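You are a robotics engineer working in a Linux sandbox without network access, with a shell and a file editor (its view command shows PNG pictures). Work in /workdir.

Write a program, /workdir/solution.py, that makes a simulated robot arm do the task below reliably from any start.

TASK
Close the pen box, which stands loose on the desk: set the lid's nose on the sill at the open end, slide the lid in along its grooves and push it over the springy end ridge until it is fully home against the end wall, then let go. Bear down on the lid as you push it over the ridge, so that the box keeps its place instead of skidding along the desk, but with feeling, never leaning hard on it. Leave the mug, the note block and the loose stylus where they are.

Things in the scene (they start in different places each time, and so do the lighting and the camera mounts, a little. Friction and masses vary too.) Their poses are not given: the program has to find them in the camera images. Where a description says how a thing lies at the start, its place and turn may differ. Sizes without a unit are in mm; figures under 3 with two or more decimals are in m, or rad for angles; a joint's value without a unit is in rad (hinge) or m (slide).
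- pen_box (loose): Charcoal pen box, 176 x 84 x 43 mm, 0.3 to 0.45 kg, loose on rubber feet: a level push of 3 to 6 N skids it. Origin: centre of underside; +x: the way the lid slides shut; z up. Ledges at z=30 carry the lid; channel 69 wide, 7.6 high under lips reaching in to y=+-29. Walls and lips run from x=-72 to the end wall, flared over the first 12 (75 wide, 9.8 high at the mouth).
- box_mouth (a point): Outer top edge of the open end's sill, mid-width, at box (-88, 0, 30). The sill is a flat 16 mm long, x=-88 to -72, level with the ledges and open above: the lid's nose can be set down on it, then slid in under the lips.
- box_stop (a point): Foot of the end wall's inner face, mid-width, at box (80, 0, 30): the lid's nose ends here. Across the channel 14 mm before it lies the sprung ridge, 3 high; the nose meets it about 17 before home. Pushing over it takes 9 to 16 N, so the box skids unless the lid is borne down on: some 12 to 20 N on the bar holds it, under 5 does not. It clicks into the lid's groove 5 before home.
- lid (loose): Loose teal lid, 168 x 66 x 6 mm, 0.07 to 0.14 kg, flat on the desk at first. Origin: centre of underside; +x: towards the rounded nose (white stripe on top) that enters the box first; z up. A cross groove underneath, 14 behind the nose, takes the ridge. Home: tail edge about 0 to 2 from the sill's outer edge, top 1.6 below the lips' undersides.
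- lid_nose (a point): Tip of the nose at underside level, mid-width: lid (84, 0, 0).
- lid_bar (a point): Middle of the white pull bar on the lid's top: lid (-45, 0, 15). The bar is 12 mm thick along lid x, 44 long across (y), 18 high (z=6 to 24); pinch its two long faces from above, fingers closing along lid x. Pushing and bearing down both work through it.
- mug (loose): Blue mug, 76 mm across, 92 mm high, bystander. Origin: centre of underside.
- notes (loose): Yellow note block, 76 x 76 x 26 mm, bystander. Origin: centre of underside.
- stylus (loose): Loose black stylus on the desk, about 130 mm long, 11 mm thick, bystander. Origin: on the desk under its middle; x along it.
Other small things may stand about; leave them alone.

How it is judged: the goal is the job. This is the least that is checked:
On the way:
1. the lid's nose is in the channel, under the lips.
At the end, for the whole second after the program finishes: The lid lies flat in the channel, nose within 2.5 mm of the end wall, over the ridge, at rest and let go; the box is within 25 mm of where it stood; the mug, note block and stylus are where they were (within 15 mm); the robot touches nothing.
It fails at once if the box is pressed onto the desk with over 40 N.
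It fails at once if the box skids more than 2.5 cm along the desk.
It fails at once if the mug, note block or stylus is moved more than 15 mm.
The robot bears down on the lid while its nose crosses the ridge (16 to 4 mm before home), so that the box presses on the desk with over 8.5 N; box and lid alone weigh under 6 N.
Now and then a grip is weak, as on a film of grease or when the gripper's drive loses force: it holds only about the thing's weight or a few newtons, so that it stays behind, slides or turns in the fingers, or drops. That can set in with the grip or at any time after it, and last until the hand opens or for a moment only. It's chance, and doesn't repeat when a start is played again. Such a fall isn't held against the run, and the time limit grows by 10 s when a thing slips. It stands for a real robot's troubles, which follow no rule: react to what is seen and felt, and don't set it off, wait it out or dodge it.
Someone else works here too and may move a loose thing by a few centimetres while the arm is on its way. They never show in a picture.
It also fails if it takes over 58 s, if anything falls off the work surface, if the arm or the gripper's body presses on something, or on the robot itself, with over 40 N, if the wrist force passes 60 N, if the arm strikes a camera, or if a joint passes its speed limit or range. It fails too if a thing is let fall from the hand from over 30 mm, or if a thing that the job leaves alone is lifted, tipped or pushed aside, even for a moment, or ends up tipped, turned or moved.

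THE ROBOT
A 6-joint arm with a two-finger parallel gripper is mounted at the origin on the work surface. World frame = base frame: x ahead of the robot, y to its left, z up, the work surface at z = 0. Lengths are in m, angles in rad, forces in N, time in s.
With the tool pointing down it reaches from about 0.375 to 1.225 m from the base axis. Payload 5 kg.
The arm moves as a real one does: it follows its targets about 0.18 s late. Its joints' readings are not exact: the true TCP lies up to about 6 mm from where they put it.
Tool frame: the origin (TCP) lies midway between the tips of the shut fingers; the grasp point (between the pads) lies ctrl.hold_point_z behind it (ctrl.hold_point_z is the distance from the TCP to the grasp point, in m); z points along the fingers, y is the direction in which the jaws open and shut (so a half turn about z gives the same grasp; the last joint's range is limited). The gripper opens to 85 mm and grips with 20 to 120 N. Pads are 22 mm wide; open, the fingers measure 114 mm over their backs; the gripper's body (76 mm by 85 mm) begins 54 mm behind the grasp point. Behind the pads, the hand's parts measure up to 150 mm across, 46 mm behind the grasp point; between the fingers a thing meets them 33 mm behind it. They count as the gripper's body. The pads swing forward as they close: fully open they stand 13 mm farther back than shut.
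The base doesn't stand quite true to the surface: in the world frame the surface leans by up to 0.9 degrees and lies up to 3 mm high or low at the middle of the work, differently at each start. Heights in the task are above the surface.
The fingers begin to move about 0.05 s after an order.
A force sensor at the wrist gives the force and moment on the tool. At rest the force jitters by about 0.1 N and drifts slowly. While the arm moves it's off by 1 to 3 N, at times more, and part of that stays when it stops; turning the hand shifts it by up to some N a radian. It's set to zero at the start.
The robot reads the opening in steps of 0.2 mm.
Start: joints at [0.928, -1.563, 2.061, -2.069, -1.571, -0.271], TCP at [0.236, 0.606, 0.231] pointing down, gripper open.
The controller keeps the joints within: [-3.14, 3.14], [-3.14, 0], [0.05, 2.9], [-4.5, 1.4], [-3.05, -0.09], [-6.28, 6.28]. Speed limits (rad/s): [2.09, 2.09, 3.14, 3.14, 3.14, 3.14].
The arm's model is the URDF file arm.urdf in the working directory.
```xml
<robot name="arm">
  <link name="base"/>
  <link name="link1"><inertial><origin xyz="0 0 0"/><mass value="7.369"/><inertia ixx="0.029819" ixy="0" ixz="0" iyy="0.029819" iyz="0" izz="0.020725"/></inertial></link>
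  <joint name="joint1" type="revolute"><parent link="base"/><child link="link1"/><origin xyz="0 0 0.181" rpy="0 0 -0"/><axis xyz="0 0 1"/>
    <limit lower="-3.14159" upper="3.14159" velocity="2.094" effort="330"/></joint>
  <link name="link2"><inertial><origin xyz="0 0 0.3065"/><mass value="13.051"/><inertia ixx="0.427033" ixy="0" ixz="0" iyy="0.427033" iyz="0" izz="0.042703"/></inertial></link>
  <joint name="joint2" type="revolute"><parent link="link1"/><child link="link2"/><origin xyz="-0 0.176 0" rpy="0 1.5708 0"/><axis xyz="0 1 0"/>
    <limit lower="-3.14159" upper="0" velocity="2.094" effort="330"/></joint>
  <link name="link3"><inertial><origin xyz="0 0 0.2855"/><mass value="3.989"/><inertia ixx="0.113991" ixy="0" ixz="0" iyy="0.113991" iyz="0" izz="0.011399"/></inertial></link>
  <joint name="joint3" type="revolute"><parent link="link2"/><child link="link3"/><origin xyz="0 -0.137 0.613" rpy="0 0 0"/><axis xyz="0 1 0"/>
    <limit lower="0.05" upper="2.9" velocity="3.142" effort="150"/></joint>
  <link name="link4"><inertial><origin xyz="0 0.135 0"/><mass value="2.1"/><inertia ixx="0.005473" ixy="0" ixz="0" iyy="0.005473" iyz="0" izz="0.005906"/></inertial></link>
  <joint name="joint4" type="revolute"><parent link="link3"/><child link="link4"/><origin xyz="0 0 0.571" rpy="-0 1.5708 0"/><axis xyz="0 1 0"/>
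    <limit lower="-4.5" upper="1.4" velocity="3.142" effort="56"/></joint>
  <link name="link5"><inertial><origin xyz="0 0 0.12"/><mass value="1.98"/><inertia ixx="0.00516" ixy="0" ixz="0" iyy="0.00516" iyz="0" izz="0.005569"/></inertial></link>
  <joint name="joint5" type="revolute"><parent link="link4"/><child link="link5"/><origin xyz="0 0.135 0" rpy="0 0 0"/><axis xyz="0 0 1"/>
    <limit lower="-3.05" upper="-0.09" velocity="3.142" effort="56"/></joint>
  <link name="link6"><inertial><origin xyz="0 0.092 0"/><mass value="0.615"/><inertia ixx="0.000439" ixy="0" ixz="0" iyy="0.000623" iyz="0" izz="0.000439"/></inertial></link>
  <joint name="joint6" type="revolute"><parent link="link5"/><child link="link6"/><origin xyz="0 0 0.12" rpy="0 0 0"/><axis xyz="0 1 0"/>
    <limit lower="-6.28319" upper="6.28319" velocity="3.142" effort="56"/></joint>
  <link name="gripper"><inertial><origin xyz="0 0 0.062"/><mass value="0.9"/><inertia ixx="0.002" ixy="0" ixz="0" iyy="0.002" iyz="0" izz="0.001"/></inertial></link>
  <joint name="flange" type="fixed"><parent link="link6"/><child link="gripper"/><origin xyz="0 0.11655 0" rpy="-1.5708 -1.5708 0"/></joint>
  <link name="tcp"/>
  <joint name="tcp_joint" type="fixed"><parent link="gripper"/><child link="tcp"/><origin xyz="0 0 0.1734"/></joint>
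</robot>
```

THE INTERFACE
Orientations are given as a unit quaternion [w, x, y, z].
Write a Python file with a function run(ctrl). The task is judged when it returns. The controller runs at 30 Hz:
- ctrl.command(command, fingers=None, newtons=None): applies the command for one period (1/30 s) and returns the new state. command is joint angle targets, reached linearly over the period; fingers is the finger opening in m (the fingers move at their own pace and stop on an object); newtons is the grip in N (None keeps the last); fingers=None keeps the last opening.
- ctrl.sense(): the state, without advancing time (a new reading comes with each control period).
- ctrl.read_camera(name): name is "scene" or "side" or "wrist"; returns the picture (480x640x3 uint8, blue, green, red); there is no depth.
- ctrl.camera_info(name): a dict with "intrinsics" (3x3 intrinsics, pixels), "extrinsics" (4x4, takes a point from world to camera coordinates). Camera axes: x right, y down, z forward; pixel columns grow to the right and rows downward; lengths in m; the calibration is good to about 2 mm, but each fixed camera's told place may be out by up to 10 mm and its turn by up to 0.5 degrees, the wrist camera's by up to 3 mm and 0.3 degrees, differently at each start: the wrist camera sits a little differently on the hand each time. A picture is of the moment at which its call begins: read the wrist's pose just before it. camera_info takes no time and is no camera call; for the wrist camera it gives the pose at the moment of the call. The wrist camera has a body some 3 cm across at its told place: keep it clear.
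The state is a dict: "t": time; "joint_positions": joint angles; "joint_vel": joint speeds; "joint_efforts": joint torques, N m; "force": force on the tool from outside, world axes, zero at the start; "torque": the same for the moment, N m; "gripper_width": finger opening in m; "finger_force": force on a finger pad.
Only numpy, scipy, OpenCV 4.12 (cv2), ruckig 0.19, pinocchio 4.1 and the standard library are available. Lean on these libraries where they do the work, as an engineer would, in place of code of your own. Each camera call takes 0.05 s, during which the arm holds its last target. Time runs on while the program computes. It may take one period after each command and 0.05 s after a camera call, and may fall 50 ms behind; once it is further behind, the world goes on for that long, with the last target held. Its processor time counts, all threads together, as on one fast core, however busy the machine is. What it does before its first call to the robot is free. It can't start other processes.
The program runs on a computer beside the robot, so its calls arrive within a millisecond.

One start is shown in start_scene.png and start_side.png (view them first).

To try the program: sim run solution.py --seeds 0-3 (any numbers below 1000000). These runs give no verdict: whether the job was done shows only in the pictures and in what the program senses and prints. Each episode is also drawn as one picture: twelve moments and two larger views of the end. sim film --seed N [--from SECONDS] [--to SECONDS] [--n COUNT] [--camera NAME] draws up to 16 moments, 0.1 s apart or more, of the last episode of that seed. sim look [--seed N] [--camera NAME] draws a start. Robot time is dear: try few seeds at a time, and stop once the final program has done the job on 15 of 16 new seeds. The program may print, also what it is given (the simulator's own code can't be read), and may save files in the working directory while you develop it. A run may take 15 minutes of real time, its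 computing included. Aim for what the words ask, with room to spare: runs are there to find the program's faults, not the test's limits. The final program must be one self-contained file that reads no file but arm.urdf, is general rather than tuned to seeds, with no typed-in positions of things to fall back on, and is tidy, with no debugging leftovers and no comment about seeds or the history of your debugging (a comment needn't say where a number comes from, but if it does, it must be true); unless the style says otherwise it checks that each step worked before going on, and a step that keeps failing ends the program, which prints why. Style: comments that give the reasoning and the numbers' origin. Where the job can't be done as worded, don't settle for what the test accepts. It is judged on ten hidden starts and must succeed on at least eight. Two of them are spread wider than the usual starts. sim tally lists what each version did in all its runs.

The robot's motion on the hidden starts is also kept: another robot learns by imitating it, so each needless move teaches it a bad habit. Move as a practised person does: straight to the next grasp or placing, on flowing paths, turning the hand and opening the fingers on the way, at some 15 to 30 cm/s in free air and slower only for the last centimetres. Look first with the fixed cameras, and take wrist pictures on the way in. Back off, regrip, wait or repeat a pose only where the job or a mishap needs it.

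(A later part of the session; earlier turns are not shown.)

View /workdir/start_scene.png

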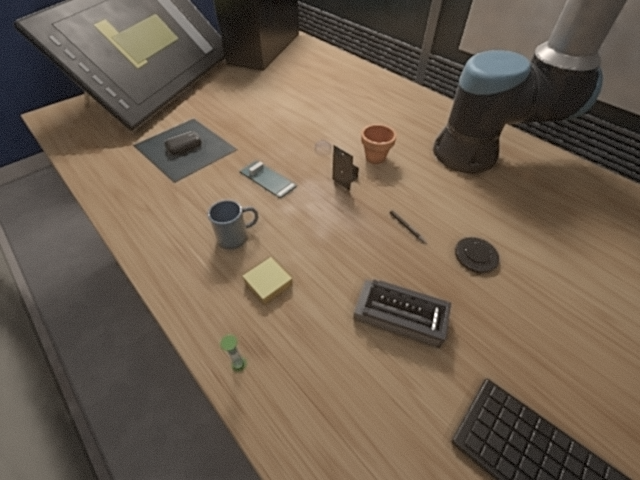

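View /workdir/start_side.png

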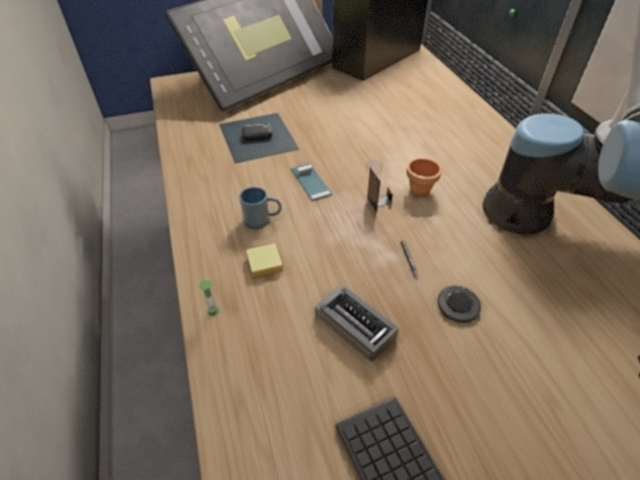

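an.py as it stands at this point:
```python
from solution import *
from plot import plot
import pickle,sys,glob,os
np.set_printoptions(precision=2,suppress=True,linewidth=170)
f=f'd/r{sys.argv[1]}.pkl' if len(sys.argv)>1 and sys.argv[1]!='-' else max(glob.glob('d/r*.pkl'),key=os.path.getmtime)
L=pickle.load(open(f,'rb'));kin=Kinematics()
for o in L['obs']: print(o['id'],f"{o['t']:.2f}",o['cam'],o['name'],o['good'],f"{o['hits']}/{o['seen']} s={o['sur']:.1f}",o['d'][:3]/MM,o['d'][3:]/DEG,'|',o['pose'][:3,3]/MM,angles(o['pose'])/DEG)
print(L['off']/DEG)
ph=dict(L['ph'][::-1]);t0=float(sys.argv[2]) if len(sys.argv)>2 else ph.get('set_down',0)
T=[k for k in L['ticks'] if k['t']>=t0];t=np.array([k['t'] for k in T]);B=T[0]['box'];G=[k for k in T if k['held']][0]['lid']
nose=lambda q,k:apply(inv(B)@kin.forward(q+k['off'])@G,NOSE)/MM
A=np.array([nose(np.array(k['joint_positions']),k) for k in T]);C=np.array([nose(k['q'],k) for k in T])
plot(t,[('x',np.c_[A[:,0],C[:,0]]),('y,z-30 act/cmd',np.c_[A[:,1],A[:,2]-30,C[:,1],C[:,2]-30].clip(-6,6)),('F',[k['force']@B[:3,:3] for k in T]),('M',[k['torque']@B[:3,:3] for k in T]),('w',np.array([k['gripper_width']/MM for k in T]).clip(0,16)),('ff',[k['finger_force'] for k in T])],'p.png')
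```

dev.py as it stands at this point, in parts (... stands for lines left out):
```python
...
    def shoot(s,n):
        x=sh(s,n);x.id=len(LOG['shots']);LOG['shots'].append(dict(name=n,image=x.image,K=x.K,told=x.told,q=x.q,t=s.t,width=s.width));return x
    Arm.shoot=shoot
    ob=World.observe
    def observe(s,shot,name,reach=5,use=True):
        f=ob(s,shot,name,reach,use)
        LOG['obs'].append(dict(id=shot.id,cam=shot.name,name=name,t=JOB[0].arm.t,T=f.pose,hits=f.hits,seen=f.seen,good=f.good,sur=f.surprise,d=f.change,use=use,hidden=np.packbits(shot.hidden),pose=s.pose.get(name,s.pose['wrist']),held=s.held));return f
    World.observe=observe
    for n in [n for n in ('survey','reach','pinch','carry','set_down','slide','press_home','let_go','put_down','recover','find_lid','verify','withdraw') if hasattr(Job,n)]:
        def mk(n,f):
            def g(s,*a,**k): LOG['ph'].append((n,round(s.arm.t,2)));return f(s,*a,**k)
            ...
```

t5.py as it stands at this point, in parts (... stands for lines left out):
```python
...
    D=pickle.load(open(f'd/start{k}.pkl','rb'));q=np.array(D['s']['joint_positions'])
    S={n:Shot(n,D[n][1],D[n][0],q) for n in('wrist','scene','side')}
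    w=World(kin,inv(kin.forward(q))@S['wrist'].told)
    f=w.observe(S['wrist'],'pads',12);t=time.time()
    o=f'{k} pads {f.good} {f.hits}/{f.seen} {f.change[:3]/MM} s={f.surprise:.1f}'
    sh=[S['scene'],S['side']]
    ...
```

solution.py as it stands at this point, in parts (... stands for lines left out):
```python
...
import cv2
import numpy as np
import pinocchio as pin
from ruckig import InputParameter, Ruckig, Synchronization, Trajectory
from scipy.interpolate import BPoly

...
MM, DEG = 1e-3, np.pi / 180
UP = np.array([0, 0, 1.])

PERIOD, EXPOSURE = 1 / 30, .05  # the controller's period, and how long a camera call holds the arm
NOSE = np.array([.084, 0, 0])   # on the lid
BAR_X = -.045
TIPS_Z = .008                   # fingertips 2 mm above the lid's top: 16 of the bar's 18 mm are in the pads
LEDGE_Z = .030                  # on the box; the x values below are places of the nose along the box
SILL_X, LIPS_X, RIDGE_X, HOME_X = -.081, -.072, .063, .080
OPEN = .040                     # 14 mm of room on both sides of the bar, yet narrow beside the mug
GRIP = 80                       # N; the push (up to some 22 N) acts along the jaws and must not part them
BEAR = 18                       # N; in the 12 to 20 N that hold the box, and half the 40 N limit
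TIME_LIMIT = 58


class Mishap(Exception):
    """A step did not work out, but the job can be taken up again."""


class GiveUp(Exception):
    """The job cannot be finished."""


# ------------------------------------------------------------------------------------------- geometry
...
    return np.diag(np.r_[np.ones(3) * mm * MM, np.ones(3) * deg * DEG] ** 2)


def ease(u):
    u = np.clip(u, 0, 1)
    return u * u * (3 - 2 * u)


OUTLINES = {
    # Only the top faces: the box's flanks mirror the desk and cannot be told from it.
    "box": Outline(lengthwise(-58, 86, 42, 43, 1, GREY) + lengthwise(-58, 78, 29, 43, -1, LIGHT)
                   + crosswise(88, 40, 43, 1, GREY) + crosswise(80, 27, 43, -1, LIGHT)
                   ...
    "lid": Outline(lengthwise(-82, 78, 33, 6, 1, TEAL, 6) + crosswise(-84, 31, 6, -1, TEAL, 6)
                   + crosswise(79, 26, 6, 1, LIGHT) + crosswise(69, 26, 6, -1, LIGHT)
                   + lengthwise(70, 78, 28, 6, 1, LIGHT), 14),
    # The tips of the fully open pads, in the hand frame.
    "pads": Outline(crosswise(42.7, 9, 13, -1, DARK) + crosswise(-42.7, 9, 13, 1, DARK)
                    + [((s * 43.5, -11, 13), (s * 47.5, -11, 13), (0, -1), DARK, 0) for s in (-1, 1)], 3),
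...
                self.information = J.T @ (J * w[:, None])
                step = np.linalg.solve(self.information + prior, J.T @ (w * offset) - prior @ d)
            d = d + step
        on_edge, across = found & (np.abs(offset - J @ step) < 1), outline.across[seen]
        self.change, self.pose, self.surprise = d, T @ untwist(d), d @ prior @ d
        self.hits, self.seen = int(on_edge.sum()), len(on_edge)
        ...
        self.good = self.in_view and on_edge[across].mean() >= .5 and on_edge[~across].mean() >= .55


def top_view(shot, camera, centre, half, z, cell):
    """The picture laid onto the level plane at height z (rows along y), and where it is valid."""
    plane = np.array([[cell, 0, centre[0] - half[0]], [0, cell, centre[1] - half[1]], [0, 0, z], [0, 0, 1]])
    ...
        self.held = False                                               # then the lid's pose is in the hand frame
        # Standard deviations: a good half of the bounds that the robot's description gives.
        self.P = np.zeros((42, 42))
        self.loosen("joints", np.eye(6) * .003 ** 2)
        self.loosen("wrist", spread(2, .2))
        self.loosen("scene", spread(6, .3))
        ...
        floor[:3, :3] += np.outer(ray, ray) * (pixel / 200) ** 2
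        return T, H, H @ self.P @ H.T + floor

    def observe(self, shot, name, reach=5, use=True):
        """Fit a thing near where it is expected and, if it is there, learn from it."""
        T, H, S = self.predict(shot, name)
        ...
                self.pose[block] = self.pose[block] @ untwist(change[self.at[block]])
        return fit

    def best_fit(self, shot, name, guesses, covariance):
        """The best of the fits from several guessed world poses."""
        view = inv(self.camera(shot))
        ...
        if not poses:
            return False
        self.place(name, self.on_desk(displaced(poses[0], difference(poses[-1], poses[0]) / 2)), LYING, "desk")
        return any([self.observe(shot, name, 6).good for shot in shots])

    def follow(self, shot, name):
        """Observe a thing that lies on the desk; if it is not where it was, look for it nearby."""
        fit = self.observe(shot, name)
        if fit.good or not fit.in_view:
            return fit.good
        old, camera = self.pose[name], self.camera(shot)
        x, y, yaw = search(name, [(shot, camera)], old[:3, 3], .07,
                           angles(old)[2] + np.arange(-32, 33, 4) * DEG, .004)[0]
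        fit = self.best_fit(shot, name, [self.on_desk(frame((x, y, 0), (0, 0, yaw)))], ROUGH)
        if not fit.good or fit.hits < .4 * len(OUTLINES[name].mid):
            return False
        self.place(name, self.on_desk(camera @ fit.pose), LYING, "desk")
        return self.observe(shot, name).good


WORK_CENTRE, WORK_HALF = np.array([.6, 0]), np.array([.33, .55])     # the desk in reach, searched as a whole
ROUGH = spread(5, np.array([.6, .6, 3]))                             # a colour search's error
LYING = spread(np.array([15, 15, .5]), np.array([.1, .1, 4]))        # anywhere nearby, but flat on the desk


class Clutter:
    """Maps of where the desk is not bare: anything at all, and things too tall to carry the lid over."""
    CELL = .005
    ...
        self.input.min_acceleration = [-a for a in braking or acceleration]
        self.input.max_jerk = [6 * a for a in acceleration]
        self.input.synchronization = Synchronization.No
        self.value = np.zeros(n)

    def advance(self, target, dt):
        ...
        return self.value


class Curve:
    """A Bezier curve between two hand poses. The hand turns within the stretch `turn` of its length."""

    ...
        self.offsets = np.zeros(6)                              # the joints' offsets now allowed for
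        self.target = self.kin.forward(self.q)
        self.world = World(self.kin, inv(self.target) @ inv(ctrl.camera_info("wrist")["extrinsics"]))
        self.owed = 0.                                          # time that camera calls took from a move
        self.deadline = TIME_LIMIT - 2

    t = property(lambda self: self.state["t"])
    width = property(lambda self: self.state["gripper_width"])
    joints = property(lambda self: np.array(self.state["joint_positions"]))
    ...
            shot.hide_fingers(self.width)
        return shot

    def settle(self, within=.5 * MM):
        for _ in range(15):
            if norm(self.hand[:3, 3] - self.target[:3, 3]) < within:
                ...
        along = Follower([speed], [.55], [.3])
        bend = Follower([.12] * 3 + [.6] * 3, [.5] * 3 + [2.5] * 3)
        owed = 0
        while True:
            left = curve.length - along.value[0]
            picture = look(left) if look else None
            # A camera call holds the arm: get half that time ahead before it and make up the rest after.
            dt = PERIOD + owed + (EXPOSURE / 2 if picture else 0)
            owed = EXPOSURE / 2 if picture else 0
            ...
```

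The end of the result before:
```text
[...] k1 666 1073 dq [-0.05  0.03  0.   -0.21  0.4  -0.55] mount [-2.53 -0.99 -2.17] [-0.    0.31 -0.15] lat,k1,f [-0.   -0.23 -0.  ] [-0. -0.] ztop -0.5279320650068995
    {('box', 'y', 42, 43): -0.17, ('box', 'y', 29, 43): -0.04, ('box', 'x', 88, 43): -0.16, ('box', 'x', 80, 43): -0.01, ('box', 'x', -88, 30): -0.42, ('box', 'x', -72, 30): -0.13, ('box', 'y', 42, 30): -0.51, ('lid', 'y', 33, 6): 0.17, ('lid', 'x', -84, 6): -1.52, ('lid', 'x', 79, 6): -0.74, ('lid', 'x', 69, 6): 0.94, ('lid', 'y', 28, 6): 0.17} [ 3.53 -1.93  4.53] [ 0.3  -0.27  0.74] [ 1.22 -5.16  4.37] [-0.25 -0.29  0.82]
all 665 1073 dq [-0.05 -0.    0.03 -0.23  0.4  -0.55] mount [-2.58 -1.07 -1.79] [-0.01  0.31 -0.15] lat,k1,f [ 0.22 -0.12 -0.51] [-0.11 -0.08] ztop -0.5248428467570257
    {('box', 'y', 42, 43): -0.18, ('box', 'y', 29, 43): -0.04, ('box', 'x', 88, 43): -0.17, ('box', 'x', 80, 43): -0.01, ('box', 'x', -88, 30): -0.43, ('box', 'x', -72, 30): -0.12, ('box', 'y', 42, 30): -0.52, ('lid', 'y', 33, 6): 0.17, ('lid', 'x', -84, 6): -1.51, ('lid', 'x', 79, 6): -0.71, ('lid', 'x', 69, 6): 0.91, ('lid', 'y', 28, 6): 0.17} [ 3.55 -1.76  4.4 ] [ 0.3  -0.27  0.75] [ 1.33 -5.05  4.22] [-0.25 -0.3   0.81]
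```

```bash
cd /workdir; python - <<'E'
s=open('solution.py').read()
a=s.index('    # Only the top faces');b=s.index('    # The tips of the fully')
s=s[:a]+'''    # Only the top faces: the box's flanks mirror the desk and cannot be told from it. The tenths of a
    # millimetre, and the place of the lid's stripe, were measured in wrist pictures.
    "box": Outline(lengthwise(-58, 86, 41.8, 42.6, 1, GREY) + lengthwise(-58, 78, 29, 42.6, -1, LIGHT)
                   + crosswise(87.8, 40, 42.6, 1, GREY) + crosswise(80, 27, 42.6, -1, LIGHT)
                   + crosswise(-87.7, 40, 30, -1, GREY) + crosswise(-72.1, 27, 30, 1, LIGHT)
                   + lengthwise(-87, -75, 41.6, 30, 1, GREY), 14),
    "lid": Outline(lengthwise(-82, 78, 33, 6, 1, TEAL, 6) + crosswise(-84, 31, 6, -1, TEAL, 6)
                   + crosswise(77, 26, 6, 1, LIGHT) + crosswise(66.8, 26, 6, -1, LIGHT)
                   + lengthwise(68, 76, 28.1, 6, 1, LIGHT), 14),
'''+s[b:]
open('solution.py','w').write(s)
E
python ba.py | tail -10 | head -4; grep -n "class Job" solution.py; sim tally
```

```text
plain 514 1076 dq [-0.05  0.01 -0.01 -0.18  0.39 -0.55] mount [-2.36 -1.03 -1.55] [ 0.02  0.3  -0.15] lat,k1,f [0. 0. 0.] [0. 0.] ztop 0.0
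    {('box', 'y', 42, 43): 0.0, ('box', 'y', 29, 43): 0.0, ('box', 'x', 88, 43): 0.0, ('box', 'x', 80, 43): 0.0, ('box', 'x', -88, 30): 0.0, ('box', 'x', -72, 30): 0.0, ('box', 'y', 42, 30): 0.0, ('lid', 'y', 33, 6): 0.0, ('lid', 'x', -84, 6): 0.0, ('lid', 'x', 77, 6): 0.0, ('lid', 'x', 67, 6): 0.0, ('lid', 'y', 28, 6): 0.0} [ 3.43 -1.95  3.98] [ 0.32 -0.24  0.75] [ 2.38 -4.99  3.81] [ 0.14 -0.41  0.75]
edges 494 1076 dq [-0.05  0.02  0.01 -0.2   0.4  -0.55] mount [-2.58 -0.81 -2.75] [ 0.02  0.32 -0.14] lat,k1,f [-0. -0.  0.] [ 0. -0.] ztop -0.23987346367641832
    {('box', 'y', 42, 43): 0.02, ('box', 'y', 29, 43): -0.05, ('box', 'x', 88, 43): -0.0, ('box', 'x', 80, 43): -0.01, ('box', 'x', -88, 30): -0.17, ('box', 'x', -72, 30): -0.04, ('box', 'y', 42, 30): -0.06, ('lid', 'y', 33, 6): 0.11, ('lid', 'x', -84, 6): -0.08, ('lid', 'x', 77, 6): -0.23, ('lid', 'x', 67, 6): 0.24, ('lid', 'y', 28, 6): 0.04} [ 3.56 -1.98  5.16] [ 0.27 -0.29  0.74] [ 2.71 -5.15  5.07] [-0.22 -0.27  0.79]
574:class Job:
version 1, p0.py: 1 runs, on seeds 0; peak wrist force 0 N, highest fall 0 mm, largest shift of a thing to be left alone 0 mm
version 2, p0.py: 11 runs, on seeds 1-11; peak wrist force 0 N, highest fall 0 mm, largest shift of a thing to be left alone 0 mm
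version 3, p1.py: 1 runs, on seeds 0; peak wrist force 3 N, highest fall 0 mm, largest shift of a thing to be left alone 0 mm
version 4, dev.py: 1 runs, on seeds 0; peak wrist force 30 N, highest fall 0 mm, largest shift of a thing to be left alone 0 mm
The program as it stands hasn't run.
```

```bash
cd /workdir; cat > ed.py <<'EOF'
s=open('solution.py').read()
def rep(a,b):
    global s
    assert s.count(a)==1,(s.count(a),a); s=s.replace(a,b)
def between(a,b,new):
    global s
    i=s.index(a);j=s.index(b,i) if b else len(s); s=s[:i]+new+s[j:]
rep("Ruckig, Synchronization","Ruckig, RuckigError, Synchronization")
between("PERIOD, EXPOSURE","class Mishap",'''PERIOD, EXPOSURE = 1 / 30, .05  # the controller's period, and how long a camera call holds the arm
WORK_CENTRE, WORK_HALF = np.array([.6, 0]), np.array([.33, .55])    # the desk in reach, searched as a whole

NOSE = np.array([.084, 0, 0])   # on the lid
BAR_X = -.045
TIPS_Z = .008                   # fingertips 2 mm above the lid's top: 16 of the bar's 18 mm are in the pads
LEDGE_Z = .030                  # on the box
MOUTH_X, LIPS_X = -.088, -.072  # the sill lies between these
SILL_X = -.081                  # where the nose is set down: about 8 mm of room either way
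CAUGHT_X = -.055                # with the nose past the flare, the lips carry the lid on their own
RIDGE_X, HOME_X = .063, .080    # where the nose meets the ridge and the end wall

OPEN = .040                     # 14 mm of room on both sides of the bar, yet narrow beside the mug
GRIP = 80                       # N; the push (up to some 20 N) acts along the jaws and must not part them
BEAR = 18                       # N; among the 12 to 20 N that hold the box, and far from the 40 N limit
ATTEMPTS = 4                    # some 14 s each, so more would not fit in the time allowed


''')
rep('''def ease(u):''','''ROUGH = spread(5, np.array([.6, .6, 3]))                        # the error of a search by colour
LYING = spread(np.array([15, 15, .5]), np.array([.1, .1, 4]))   # anywhere nearby, but flat on the desk
FALLEN = spread(8, np.array([6, 4, 4]))                         # between two of the guessed ways to lean


def ease(u):''')
between("WORK_CENTRE, WORK_HALF = np.array([.6, 0]), np.array([.33, .55])     #","class Clutter","")
between("    # The tips of the fully","}\nSLABS",'''    # The tips of the fully open pads in the hand frame, where they show on average over many starts.
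    "pads": Outline([((s * 42.7, -7, 13.5), (s * 42.7, 10, 13.5), (-s, 0), DARK, 0) for s in (-1, 1)]
                    + [((s * 43.5, -9, 13.5), (s * 47.5, -9, 13.5), (0, -1), DARK, 0) for s in (-1, 1)], 2.2),
''')
between("        on_edge, across = found","def top_view",'''        on_edge = found & (np.abs(offset - J @ step) < 1)
        self.change, self.pose, self.hits, self.seen = d, T @ untwist(d), int(on_edge.sum()), len(on_edge)
        self.surprise = d @ prior @ d       # chi-square with six degrees of freedom: over 30 is not chance
        # Long and short edges must each match, for a thing shifted lengthwise still matches the long ones.
        groups = [on_edge[group[seen]] for group in (outline.across, ~outline.across) if (group & use).sum() >= 7]
        self.in_view = bool(groups) and all(len(group) >= 3 for group in groups)
        self.good = self.in_view and all(group.mean() >= .55 for group in groups) and self.surprise < 30


''')
rep("self.loosen(\"joints\", np.eye(6) * .003 ** 2)","self.loosen(\"joints\", np.diag([.003, .003, .003, .005, .005, .005]) ** 2)      # some 3 mm at the TCP")
between("    def observe(self","    def best_fit",'''    def fit(self, shot, name, use=True):
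        """Fit a thing near where it is expected, looking as far as it is uncertain."""
        T, _, S = self.predict(shot, name)
        doubt = np.sqrt(S[0, 0] + S[1, 1]) * shot.K[0, 0] / norm(T[:3, 3])
        return Fit(shot, OUTLINES[name], T, S, int(np.clip(2 * doubt, 4, 12)), use)

    def observe(self, shot, name, use=True):
        """Fit a thing and, if it is there, learn from it."""
        fit = self.fit(shot, name, use)
        if fit.good:
            _, H, S = self.predict(shot, name)
            gain = self.P @ H.T @ inv(S)
            self.P -= gain @ (S - inv(inv(S) + fit.information)) @ gain.T
            self.P = (self.P + self.P.T) / 2
            change = gain @ fit.change
            self.offsets = self.offsets + change[self.at["joints"]]
            for block in self.pose:
                self.pose[block] = self.pose[block] @ untwist(change[self.at[block]])
        return fit.good

''')
rep("self.observe(shot, name, 6).good for","self.observe(shot, name) for")
between("    def follow(self","class Clutter",'''    def follow(self, shot, name):
        """Observe a thing that lies on the desk; if it fits better somewhere nearby, it has been moved."""
        fit = self.fit(shot, name)
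        if fit.in_view and not (fit.good and fit.hits >= .85 * fit.seen):
            old, camera = self.pose[name], self.camera(shot)
            x, y, yaw = search(name, [(shot, camera)], old[:3, 3], .07,
                               angles(old)[2] + np.arange(-32, 33, 4) * DEG, .004)[0]
            flips = (0, np.pi) if shot.name == "wrist" else (0,)        # from close by, the ends differ clearly
            other = self.best_fit(shot, name, [self.on_desk(frame((x, y, 0), (0, 0, yaw + f))) for f in flips], ROUGH)
            if (other.good and other.hits >= .4 * len(OUTLINES[name].mid)
                    and (fit.surprise >= 30 or other.hits > fit.hits + .12 * fit.seen)):
                self.place(name, self.on_desk(camera @ other.pose), LYING, "desk")
        return self.observe(shot, name)


''')
between("        self.value = np.zeros(n)","class Curve",'''        self.value, self.target, self.time = np.zeros(n), None, 0.

    def advance(self, target, dt):
        i = self.input
        if self.target is None or norm(target - self.target) > 1e-6:
            i.target_position, fresh = list(target), Trajectory(len(target))
            try:
                self.ruckig.calculate(i, fresh)
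                self.trajectory, self.target, self.time = fresh, np.array(target), 0.
            except RuckigError:     # a numerical corner: stay on the old trajectory and ask again next period
                pass
        self.time += dt
        i.current_position, i.current_velocity, i.current_acceleration = self.trajectory.at_time(self.time)
        self.value = np.array(i.current_position)
        return self.value


''')
between("        self.owed = 0. ","    t = property","        self.owed = 0.\n\n")
rep('''    def settle(self''','''    def pace(self, picture):
        """How far a move advances in the next period. A camera call holds the arm, so the move gets half
        that time ahead before it and makes up the other half after it; the arm then runs on evenly."""
        lead = EXPOSURE / 2 if picture else 0
        dt, self.owed = PERIOD + self.owed + lead, lead
        return dt

    def settle(self''')
rep("        owed = 0\n        while True","        while True")
between("            # A camera call holds the arm: get","            wanted =","            dt = self.pace(picture)\n")
between("class Job:",None,'''class Job:
    def __init__(self, ctrl):
        self.arm = Arm(ctrl)
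        self.world = self.arm.world
        self.clutter = None
        self.last_look = 0.
        self.on_desk = True             # whether the lid, when not held, lies flat on the desk
        self.grip_pose = None           # the lid in the hand, the fingers' opening and the lid's place when taken
        self.grip_width = None
        self.taken_from = None
        self.zero = None                # the force sensor's reading with nothing touched

    # ---- what is where

    def lid(self, hand=None):
        if not self.world.held:
            return self.world.pose["lid"]
        return (self.arm.hand if hand is None else hand) @ self.world.pose["lid"]

    def nose(self):
        """The nose in the box's frame."""
        return apply(inv(self.world.pose["box"]) @ self.lid(), NOSE)

    def in_channel(self):
        x, y, z = self.nose()
        return x > CAUGHT_X and abs(y) < .008 and abs(z - LEDGE_Z) < .007

    def at_mouth(self):
        x, y, z = self.nose()
        return MOUTH_X - .003 < x <= CAUGHT_X and abs(y) < .012 and abs(z - LEDGE_Z) < .012

    def lid_edges(self):
        """The pieces of the lid's outline that the box's lips and walls do not cover."""
        x, y, z = apply(inv(self.world.pose["box"]) @ self.lid(), OUTLINES["lid"].mid).T
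        return ~((x > LIPS_X - .008) & (np.abs(y) > .024) & (np.abs(y) < .045) & (z > .025) & (z < .043))

    def see_both(self, shot):
        """Observe the box with the lid in its channel, then the lid. Of the box, the outer walls and the
        end wall keep their looks."""
        box = OUTLINES["box"]
        found = self.world.observe(shot, "box", np.where(box.across, box.mid[:, 0] > 0, box.kind == GREY))
        return self.world.observe(shot, "lid", self.lid_edges()) and found

    def due(self, interval):
        if self.arm.t - self.last_look < interval:
            return False
        self.last_look = self.arm.t
        return True

    def in_sight(self, name, share):
        """Whether the wrist camera would now see this share of a thing above the fingers."""
        info = self.arm.ctrl.camera_info("wrist")
        points = apply(np.array(info["extrinsics"]) @ self.world.pose[name], OUTLINES[name].mid)
        u, v, w = np.array(info["intrinsics"]) @ points.T
        return np.mean((u > 5 * w) & (u < 635 * w) & (v > 5 * w) & (v < 330 * w)) >= share

    def survey(self):
        pads = self.arm.shoot("wrist")
        pads.hidden[:] = 0
        self.world.observe(pads, "pads")            # they show how the camera sits on the hand
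        for _ in range(3):
            shots = [self.arm.shoot("scene"), self.arm.shoot("side")]
            missing = [name for name in ("box", "lid") if not self.world.discover(shots, name)]
            if not missing:
                self.clutter = Clutter(self.world, shots)
                return
        raise GiveUp(f"cannot find the {' or the '.join(missing)}")

    # ---- taking the lid

    def grasp_pose(self):
        return self.world.pose["lid"] @ frame((BAR_X, 0, TIPS_Z))

    def reach(self):
        """Swing to the bar, seeing the box and then the lid with the wrist camera on the way."""
        arm, world = self.arm, self.world
        start, end = arm.target, self.grasp_pose()
        a, b = start[:3, 3], end[:3, 3]
        rise = end[:3, 2] * max(a[2] - b[2], .03)   # keep the height until nearly there: the desk is cluttered
        curve = Curve(start, [(a + b + rise) / 2, b + rise, b + .6 * rise], end, (0, .75))
        lid_seen = -np.inf

        def picture():
            nonlocal lid_seen
            shot = arm.shoot("wrist")
            if self.on_desk and self.in_sight("box", .6):
                world.follow(shot, "box")
            if world.follow(shot, "lid") if self.on_desk else world.observe(shot, "lid", self.lid_edges()):
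                lid_seen = arm.t

        def look(left):
            if left > .006 and (self.in_sight("box", .9) or self.in_sight("lid", .7)) and self.due(.35):
                return picture

        def guard(left):
            if left < .035 and arm.t - lid_seen > 1.2:
                raise Mishap("lost sight of the lid")
            if norm(arm.wrench[:3]) > 15:           # three times the sensor's worst error in motion
                raise Mishap("the hand ran into something")

        arm.glide(curve, goal=self.grasp_pose, look=look, guard=guard, fingers=OPEN)

    def pinch(self):
        arm, world = self.arm, self.world
        arm.settle(3 * MM)
        if self.in_channel():                       # the last chance to read the sensor with nothing touched
            self.zero = arm.tare()
        widths = []
        while len(widths) < 30 and not (len(widths) > 5 and np.ptp(widths[-3:]) < .3 * MM):
            arm.send(fingers=0., newtons=GRIP)
            widths.append(arm.width)
        if not .007 < arm.width < .014:             # the bar is 12 mm thick, and the pads give some 2 mm
            raise Mishap(f"the fingers closed to {arm.width / MM:.0f} mm, not on the bar")
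        # The pads centre the bar and square it; its height, roll and place along the pads stay as seen.
        self.taken_from = world.pose["lid"] if self.on_desk else self.taken_from
        seen = inv(arm.hand) @ world.pose["lid"]
        _, y, z = apply(seen, (BAR_X, 0, 0))
        self.grip_pose, self.grip_width = frame((-BAR_X, y, z), (angles(seen)[0], 0, 0)), arm.width
        world.place("lid", self.grip_pose, spread(np.array([.3, 1, 1]), np.array([.3, .2, .2])))
        world.held = True

    def feel_grip(self):
        if abs(self.arm.width - self.grip_width) > .003:
            raise Mishap("the lid slipped: the fingers' opening changed")

    def see_grip(self):
        """Check that the lid still sits in the hand as it was taken, and refine how it does."""
        world, shot, use = self.world, self.arm.shoot("wrist"), self.lid_edges()
        world.loosen("lid", spread(.15, .1))
        fit = world.fit(shot, "lid", use)
        if fit.hits < .8 * fit.seen or not fit.good:
            # Glare can wipe out edges too, so it is a slip only if another pose fits better or none does.
            other = Fit(shot, OUTLINES["lid"], world.predict(shot, "lid")[0], spread(4, 3), 12, use)
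            if other.hits > fit.hits + 3 or fit.hits < .4 * fit.seen or fit.surprise > 30:
                raise Mishap("the lid slipped in the fingers")
        world.observe(shot, "lid", use)
        corners = np.array([(.084, .033, 0), (.084, -.033, 0), (BAR_X, 0, 0)])
        if norm(apply(world.pose["lid"], corners) - apply(self.grip_pose, corners), axis=1).max() > .005:
            raise Mishap("the lid is creeping out of the fingers")

    # ---- bringing it to the box

    def hand_for(self, nose):
        """The hand pose that puts the nose at this place on the box, the lid parallel to the ledges."""
        return self.world.pose["box"] @ frame(np.subtract(nose, NOSE)) @ inv(self.world.pose["lid"])

    def hover_pose(self):
        return self.hand_for((SILL_X, 0, LEDGE_Z + .005))       # heights are seen to some 2 mm

    def carry_curve(self):
        """A low arc, so that a fall does no harm; bowed or raised only if something is in the way."""
        start, end = self.arm.target, self.hover_pose()
        if self.at_mouth():                         # straight up could hook the nose under the lips
            return Curve(start, [self.hand_for((SILL_X - .003, 0, LEDGE_Z))[:3, 3]], end)
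        a, b = start[:3, 3], end[:3, 3] - .04 * end[:3, 0]      # the nose comes in along the box's length
        options = []
        for z, price in ((.075, 0), (.17, 6)):      # the arcs peak with the lid some 5 and 12 cm up
            for bow in (0, -.07, .07, -.14, .14):
                middle = (a + b) / 2 + bow * np.cross(UP, b - a) / norm(b - a)
                curve = Curve(start, [(*a[:2], z), (*middle[:2], z), (*b[:2], z - .015)], end, (.1, .85))
                lids = [self.lid(curve.at(s)) for s in np.linspace(0, curve.length, 14)[1:-1]]
                # Up to the height of the mug and a centimetre more, keep 15 mm from tall things.
                crowding = sum(max(0, .015 - self.clutter.gap(lid, "tall")) for lid in lids if lid[2, 3] < .105)
                if crowding == 0 and not options:
                    return curve
                options.append((300 * crowding + 15 * abs(bow) + price, curve))
        return min(options, key=lambda option: option[0])[1]

    def see_box(self):
        """The held lid keeps the box out of the wrist camera's view, so the fixed ones watch it. One is
        enough to say that it stands where it did; if it does not, both place it anew."""
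        world, before = self.world, self.world.pose["box"]
        found = world.follow(self.arm.shoot("scene"), "box")
        if not found or norm(difference(world.pose["box"], before)[:3]) > .003:
            found = world.follow(self.arm.shoot("side"), "box") or found
        return found

    def carry(self):
        curve = self.carry_curve()
        box_checks = [left for left in (.6 * curve.length, .06) if left > .05]

        def look(left):
            if box_checks and left < box_checks[0] and self.due(.15):
                box_checks.pop(0)
                return self.see_box
            if .02 < left < curve.length - .012 and self.due(.35):
                return self.see_grip

        def guard(_):
            self.feel_grip()
            if norm(self.arm.wrench[:3]) > 15:
                raise Mishap("the lid ran into something")

        self.arm.glide(curve, .22, self.hover_pose, look, guard)

    def set_down(self):
        """Check that all is lined up, then lower the nose until it is felt to touch the sill."""
        arm = self.arm
        if not self.see_box():
            raise Mishap("lost sight of the box")
        if norm(difference(self.hover_pose(), arm.target)[:3]) > .004:
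            self.carry()
        self.see_grip()
        arm.settle(1 * MM)
        self.zero = arm.tare()
        start, error = arm.target, difference(self.hover_pose(), arm.target)
        for k in range(1, 30):                      # at 15 mm/s, to 7 mm below where the sill should be
            arm.send(displaced(start, error * ease(k / 8) - np.r_[.015 * k * PERIOD * UP, 0, 0, 0]))
            self.feel_grip()
            # The moment is the finer sense: 0.5 N at the nose, 0.13 m out, is ten times its jitter.
            if k > 3 and -(arm.wrench - self.zero)[3:] @ arm.target[:3, 1] > .06:
                return
        raise Mishap("the nose did not meet the sill")

    # ---- closing

    def slide(self):
        """Slide the lid in, bear down, push it over the ridge, and stop on feeling the end wall."""
        arm, world = self.arm, self.world
        box, grip = world.pose["box"], world.pose["lid"]
        # Start from where the lid is felt to lie. If it hangs askew, level it about where it is borne.
        lid = inv(box) @ self.lid()
        arm_length = min(apply(lid, NOSE)[0] - MOUTH_X, NOSE[0] - BAR_X)
        x, y, z = apply(lid, NOSE - (arm_length, 0, 0)) + (arm_length, 0, 0)

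        def pose(*nose):
            return box @ frame(np.subtract(nose, NOSE)) @ inv(grip)

        askew, started = difference(arm.hand, pose(x, y, z)), arm.t
        checks = [at for at in (CAUGHT_X + .005, .005) if at > x + .01]
        speed = sag = peak = blocked = 0
        friction, clicked = 6., x > HOME_X - .005
        while arm.t < started + 12:
            nose = apply(inv(box) @ arm.hand @ grip, NOSE)
            force = (arm.wrench - self.zero)[:3] @ box[:3, :3]
            push, side, load = -force[0], force[1], force[2]
            self.feel_grip()

            # Bear down from when the bar is over the box (nose at 41 mm), in full well before the ridge.
            wanted = BEAR * min(ease((nose[0] - .036) / .016), ease((arm.t - started) / .6))
            if nose[0] < RIDGE_X - .006:
                # Friction takes under 0.45 of the load; 3 N more would already skid the box.
                blocked = blocked + 1 if push - .45 * abs(load) > 2.6 else 0
                if blocked >= 3:
                    raise Mishap("the lid is stuck in the channel")
            if RIDGE_X - .009 < nose[0] < RIDGE_X - .004 and load > 8:
                friction = push * BEAR / load
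            # The push drops sharply as the ridge clicks into the groove; its next rise is the end wall.
            peak = max(peak, push)
            clicked = clicked or (nose[0] > HOME_X - .009 and push < peak - 5 and push < friction + 1)
            if clicked and push > friction + 5:
                return
            if push > 26 or load > 30 or nose[0] > HOME_X + .005:
                raise Mishap("the lid does not go home as it should")

            if clicked or x > HOME_X - .001:
                pace = .005                         # the arm stops 0.18 s late, and the wall is hard
            elif x > RIDGE_X - .003 and (load < 10 or wanted < BEAR - 1) and nose[0] < HOME_X - .007:
                pace = 0                            # never onto the ridge without the load
            else:
                pace = np.interp(x, [-.062, -.045, .025, .047], [.04, .08, .08, .016])
            picture = checks and nose[0] > checks[0]
            dt = arm.pace(picture)
            speed += np.clip(pace - speed, -.3 * dt, .15 * dt)
            x += speed * dt
            # Give way to what the walls and ledges ask. The arm's stiffness is some 25 N/mm and it lags,
            # so 0.12 mm/s per N is as quick as stays calm; the dead bands cover the sensor's errors.
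            y += .0003 * beyond(side, 1.5) * dt
            z += .00012 * (load - wanted if wanted > 1 else beyond(load - .5, 1.5)) * dt
            sag += 2 * (y - nose[1]) * dt           # under load the arm also yields sideways: take that out
            arm.send(displaced(pose(x, y + sag, z - wanted / 50e3), askew * (1 - ease((arm.t - started) / .5))))
            if picture:
                checks.pop(0)
                self.see_grip()
        raise Mishap("the lid does not get home in time")

    def let_go(self, rise):
        """Take the load off, open, and lift the hand clear."""
        arm, lid = self.arm, self.lid()
        if self.world.held:
            self.world.held = False
            self.world.place("lid", lid, spread(np.array([4, 1.5, 1]), np.array([.5, 1, .5])), "box")
            self.world.loosen("box", spread(np.array([2, 1, 0]), np.array([0, 0, .5])))     # it may have crept
        arm.send(arm.hand, fingers=OPEN)
        for _ in range(15):
            if arm.width > .02:
                break
            arm.send()
        level = frame(arm.target[:3, 3] + rise * UP, (0, 0, angles(arm.target)[2]))
        arm.glide(Curve(arm.target, [arm.target[:3, 3] + rise / 2 * arm.target[:3, 2]], level, (.3, 1)))
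        arm.settle(4 * MM)

    def verify(self):
        """See from above that the lid is home and has stayed there."""
        if not any(self.see_both(self.arm.shoot("wrist")) for _ in range(2)):
            raise Mishap("cannot see that the lid is home")
        if not self.in_channel() or self.nose()[0] < HOME_X - .002:
            raise Mishap(f"the lid is {(HOME_X - self.nose()[0]) / MM:.1f} mm short of home")

    # ---- after a mishap

    def holding(self):
        return self.world.held and self.arm.width > .005

    def put_down(self):
        """Lay a badly held lid on the nearest bare desk, which at worst is where it was taken from."""
        arm, world = self.arm, self.world
        box, here = world.pose["box"], world.on_desk(self.lid())
        if self.nose()[0] > MOUTH_X - .015:
            here = frame(box[:3, 0] * (MOUTH_X - .015 - self.nose()[0])) @ here
        way = difference(self.taken_from, here)
        spots = [displaced(here, way * share) for share in np.linspace(0, 1, 9)]
        spot = next((spot for spot in spots if self.clutter.gap(spot, "any") > 0), spots[-1])
        end = spot @ inv(self.grip_pose)
        above = (*end[:2, 3], max(arm.target[2, 3], end[2, 3] + .01))
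        curve, zero = Curve(arm.target, [above, above, above], end, (0, .7)), arm.tare()

        def landed(_):      # a lid that has slid down lands early
            return not self.holding() or (arm.wrench - zero)[2] > 4

        arm.glide(curve, .15 if curve.length > .1 else .05, guard=landed)

    def find_lid(self):
        """From above, find the lid however it lies: in the channel, on the desk, or leaning on the box."""
        arm, world = self.arm, self.world
        wrist = arm.shoot("wrist")
        if self.in_channel() and self.see_both(wrist):
            self.on_desk = False
            return
        fixed = [arm.shoot("scene"), arm.shoot("side")]
        for shot in (wrist, *fixed):
            world.follow(shot, "box")
        camera = world.camera(wrist)
        # Ways to lie, as (height of the middle, roll, pitch): flat, one end or side on the sill, on the box.
        leans = [(0, 0, 0), (.015, 0, -.18), (.015, 0, .18), (.015, .4, 0), (.015, -.4, 0), (.03, 0, 0), (.043, 0, 0)]
        guesses = [world.pose["lid"]]
        for z in {lean[0] for lean in leans}:
            x, y, yaw = search("lid", [(wrist, camera)], world.pose["lid"][:3, 3], .12,
                               np.arange(0, 180, 6) * DEG, .005, lift=z)[0]
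            guesses += [frame((x, y, z), (roll, pitch, yaw + flip))
                        for height, roll, pitch in leans if height == z for flip in (0, np.pi)]
        fit = world.best_fit(wrist, "lid", guesses, FALLEN)
        if fit.good and fit.hits >= 16:
            lid = camera @ fit.pose
            off_desk = difference(lid, world.on_desk(lid))
            self.on_desk = abs(off_desk[2]) < .006 and norm(off_desk[3:]) < 4 * DEG
            if self.on_desk:
                world.place("lid", world.on_desk(lid), LYING, "desk")
            else:
                world.place("lid", lid, spread(4, 2))
            world.observe(wrist, "lid", self.lid_edges())
        elif world.discover(fixed, "lid"):
            self.on_desk = True
        else:
            raise GiveUp("cannot find the lid again")
        if world.pose["lid"][2, 2] < np.cos(35 * DEG):
            raise GiveUp("the lid stands too steeply to be taken from above")

    def recover(self):
        """Get the lid safely out of the hand (which also ends a weak grip) and see where it is."""
        if self.holding() and not self.in_channel():
            self.put_down()
        self.let_go(max(.11 - self.arm.target[2, 3], .01))      # from this height the camera sees 25 cm each way
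        self.find_lid()

    def run(self):
        self.survey()
        for _ in range(ATTEMPTS):
            try:
                self.reach()
                self.pinch()
                if not self.in_channel():
                    self.carry()
                    self.set_down()
                self.slide()
                self.let_go(.06)
                self.verify()
                print(f"Closed: the nose is seen {(HOME_X - self.nose()[0]) / MM:.1f} mm from the end wall.")
                return
            except Mishap as mishap:
                print(f"At {self.arm.t:.1f} s {mishap}.")
                self.recover()
        raise GiveUp(f"no success in {ATTEMPTS} attempts")


def run(ctrl):
    try:
        Job(ctrl).run()
    except GiveUp as reason:
        print(f"Stopped: {reason}.")
''')
open('solution.py','w').write(s)
d=open('dev.py').read()
i=d.index("    ob=World.observe");j=d.index("    for n in [n")
d=d[:i]+'''    ob=World.observe;ft=World.fit;last=[None]
    def fit(s,*a): last[0]=ft(s,*a);return last[0]
    World.fit=fit
    def observe(s,shot,name,use=True):
        g=ob(s,shot,name,use);f=last[0]
        LOG['obs'].append(dict(id=shot.id,cam=shot.name,name=name,t=JOB[0].arm.t,T=f.pose,hits=f.hits,seen=f.seen,good=f.good,sur=f.surprise,d=f.change,use=use,hidden=np.packbits(shot.hidden),pose=s.pose.get(name,s.pose['wrist']),held=s.held));return g
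    World.observe=observe
'''+d[j:]
open('dev.py','w').write(d)
EOF
python ed.py && sed -i "s/f=w.observe(S\['wrist'\],'pads',12)/f=w.fit(S['wrist'],'pads');w.observe(S['wrist'],'pads')/" t5.py && python t5.py && sim run dev.py --seeds 1-2; python an.py
```

View /workdir/p.png

```text
0 pads True 20/20 [-1.54  1.08  1.03] s=1.4 box True [551.39 172.7    0.1 ] 73.2 lid True [ 614.71 -134.76   -0.88] 111.7 0.34
1 pads True 20/20 [-1.13  1.76 -0.38] s=1.8 box True [476.63 135.91  -0.75] 85.0 lid True [ 541.31 -173.74    0.02] 66.8 0.19
2 pads True 20/20 [1.37 0.63 0.57] s=0.6 box True [595.   224.76  -0.3 ] 96.6 lid True [ 519.19 -276.52   -0.67] 77.9 0.22
3 pads True 20/20 [-0.76 -0.71  1.48] s=0.8 box True [460.22 176.68  -0.07] 107.9 lid True [ 437.68 -217.59   -0.85] 74.4 0.23
4 pads True 20/20 [-0.67 -1.14 -2.2 ] s=1.7 box True [525.43 180.03  -0.3 ] 82.4 lid True [ 537.74 -202.8     0.53] 80.0 0.24
5 pads True 20/20 [-1.36 -2.73 -1.24] s=2.8 box True [497.39 231.75  -0.35] 77.8 lid True [ 457.58 -207.2    -0.16] 84.7 0.28
6 pads True 20/20 [-1.54 -0.45  2.23] s=1.8 box True [531.74 177.14  -0.25] 84.7 lid True [ 536.38 -177.26    0.03] 79.3 0.24
7 pads True 20/20 [ 0.18 -0.48  0.84] s=0.3 box True [540.27 223.94   1.05] 76.2 lid True [ 503.39 -138.39   -0.06] 112.0 0.21
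8 pads True 20/20 [0.31 0.1  0.79] s=0.6 box True [517.78 235.09  -0.39] 96.5 lid True [ 556.54 -271.37   -0.14] 87.0 0.28
9 pads True 20/20 [-1.85 -0.56  0.78] s=1.0 box True [512.27 151.01  -0.43] 103.9 lid True [ 577.44 -172.38   -0.18] 119.4 0.27
10 pads True 20/20 [ 1.23  1.16 -1.28] s=1.1 box True [587.91 118.33  -0.12] 69.8 lid True [ 506.15 -257.94    0.12] 100.9 0.19
11 pads True 20/20 [-1.58  1.81 -0.87] s=1.6 box True [467.06 171.26  -0.46] 72.0 lid True [ 468.79 -155.03    0.15] 88.0 0.19
seed 1: ran (16.07 s, 0.07 s of it while the program computed)
  peaks (forces smoothed over 0.04 s; joint_speed as a share of its limit): {'wrist_N': 23.72, 'joint_speed': 0.35}
  printed:
    Closed: the nose is seen -1.1 mm from the end wall.
    915666 survey@0.0 reach@0.0 pinch@4.94 carry@5.31 set_down@7.72 slide@8.49 let_go@13.66 verify@14.72
seed 2: ran (15.12 s, 0.17 s of it while the program computed)
  peaks (forces smoothed over 0.04 s; joint_speed as a share of its limit): {'wrist_N': 24.61, 'joint_speed': 0.36}; upsets: ['lid was moved 19 mm at 3.6 s']
  printed:
    Closed: the nose is seen 0.0 mm from the end wall.
    918210 survey@0.0 reach@0.0 pinch@4.68 carry@5.08 set_down@6.77 slide@7.5 let_go@12.7 verify@13.77
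seed 1 drawn, picture: /workdir/pics/film_16_1.png
seed 2 drawn, picture: /workdir/pics/film_16_2.png
2 run
0 0.00 wrist pads True 20/20 s=1.8 [-1.13  1.76 -0.37] [ 0.04  0.15 -0.13] | [-1.06 -1.49 -0.82] [ 0.04 -0.05 -0.15]
1 0.00 scene box True 62/62 s=0.7 [-4.19 10.04 -7.5 ] [-0.26 -1.19 -0.11] | [470.93 133.28   0.07] [-0.01 -0.07 83.99]
2 0.00 side box True 54/62 s=1.2 [  1.8  -11.19  -2.51] [ 0.51 -0.67  0.01] | [476.02 133.84   0.19] [-0.   -0.11 83.94]
1 0.00 scene lid True 33/36 s=0.8 [-2.56  1.27 -7.12] [-0.06 -1.78 -0.17] | [ 542.79 -174.09   -0.77] [ 0.03 -0.21 66.62]
2 0.00 side lid True 35/36 s=0.7 [-9.23 -0.92 -5.14] [-0.33 -0.48  0.15] | [ 541.84 -175.6    -0.82] [ 0.01 -0.21 66.72]
3 1.75 wrist box True 51/59 s=0.9 [-1.22 -0.48  0.23] [0.43 0.72 0.07] | [468.46 115.34   0.01] [ 0.03  0.02 82.85]
3 1.75 wrist lid False 0/0 s=0.0 [0. 0. 0.] [0. 0. 0.] | [ 542.09 -175.24   -0.02] [ 0.03  0.01 66.72]
4 2.10 wrist box True 52/62 s=5.3 [ 0.1  -1.35 -0.98] [-0.31 -1.21  0.07] | [471.06 114.     0.7 ] [-0.04 -0.29 83.13]
4 2.10 wrist lid False 0/0 s=0.0 [0. 0. 0.] [0. 0. 0.] | [ 541.81 -175.54   -0.67] [ 0.05 -0.29 66.72]
5 2.45 wrist box True 54/62 s=1.4 [ 0.44  0.19 -1.65] [0.4  0.02 0.03] | [472.49 114.9    1.1 ] [ 0.01 -0.37 83.18]
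5 2.45 wrist lid False 2/6 s=0.9 [-5.56 -2.83  0.35] [ 0.01 -0.02 -0.06] | [ 541.73 -175.59   -0.74] [ 0.11 -0.35 66.72]
6 2.80 wrist box True 56/62 s=1.6 [ 0.47  0.26 -0.93] [ 0.23  0.33 -0.09] | [472.99 115.43   1.26] [ 0.05 -0.31 83.15]
6 2.80 wrist lid False 16/22 s=1.8 [-5.48 -2.16  0.24] [-0.13 -0.17 -0.57] | [ 541.8  -175.45   -0.42] [ 0.14 -0.29 66.72]
7 3.18 wrist box True 60/60 s=2.9 [ 0.21 -0.52 -0.66] [0.14 0.79 0.02] | [473.03 115.91   0.81] [ 0.03 -0.14 83.28]
7 3.18 wrist lid True 36/36 s=0.3 [-0.06 -0.04  1.51] [ 0.04  0.07 -0.01] | [ 533.56 -197.03    0.38] [ 0.04 -0.06 66.04]
8 3.53 wrist lid True 32/36 s=7.1 [ 0.1  -0.9  -3.82] [-0.   -0.22  0.  ] | [ 535.24 -196.29   -0.88] [ 0.08 -0.27 66.19]
9 3.88 wrist lid True 30/36 s=0.8 [ 0.02 -0.07 -1.39] [ 0.36  0.04 -0.06] | [ 553.3  -204.13   -1.4 ] [ 0.2  -0.29 66.38]
10 4.23 wrist lid True 23/28 s=0.4 [ 0.17  0.04 -0.51] [-0.   -0.1   0.04] | [ 553.35 -203.87   -1.65] [ 0.19 -0.35 66.45]
11 5.42 wrist lid True 25/25 s=1.1 [ 0.15  0.74 -0.24] [-0.35  0.11 -0.03] | [45.08  0.85 -8.38] [-0.09  0.05 -0.03]
12 5.80 scene box True 61/62 s=7.8 [12.87  4.26 -7.28] [-0.48 -0.92  0.11] | [472.63 119.46   0.57] [ 0.06 -0.39 83.69]
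13 6.12 scene box True 61/62 s=0.5 [-0.81  2.81 -4.89] [-0.64 -0.57  0.11] | [472.57 119.63   0.55] [ 0.06 -0.4  83.71]
14 6.77 scene box True 57/62 s=0.4 [-1.37  3.48 -5.24] [-0.28 -0.63  0.01] | [472.55 119.65   0.53] [ 0.06 -0.4  83.71]
15 6.77 wrist lid True 22/25 s=2.0 [ 0.02  0.18 -0.17] [ 0.19 -0.05  0.18] | [45.08  0.93 -8.47] [-0.04  0.04  0.12]
16 8.53 wrist lid True 18/19 s=1.5 [ 0.14 -0.1   0.34] [ 0.02 -0.16  0.03] | [45.19  0.9  -8.32] [-0.03  0.    0.15]
17 9.25 wrist lid True 15/15 s=2.0 [ 0.35  0.03 -0.05] [ 0.09 -0.16  0.01] | [45.4   0.9  -8.32] [-0.01 -0.05  0.17]
18 13.77 wrist box True 22/22 s=2.4 [2.63 0.73 0.03] [-0.12 -0.02  0.32] | [472.13 122.32   0.7 ] [ 0.06 -0.43 84.04]
18 13.77 wrist lid True 10/10 s=0.1 [-0.22  0.   -0.04] [ 0.06  0.18 -0.05] | [472.06 118.05  31.45] [-0.   -0.3  83.71]
[ 0.12 -0.03 -0.08 -0.18  0.22 -0.62]
```

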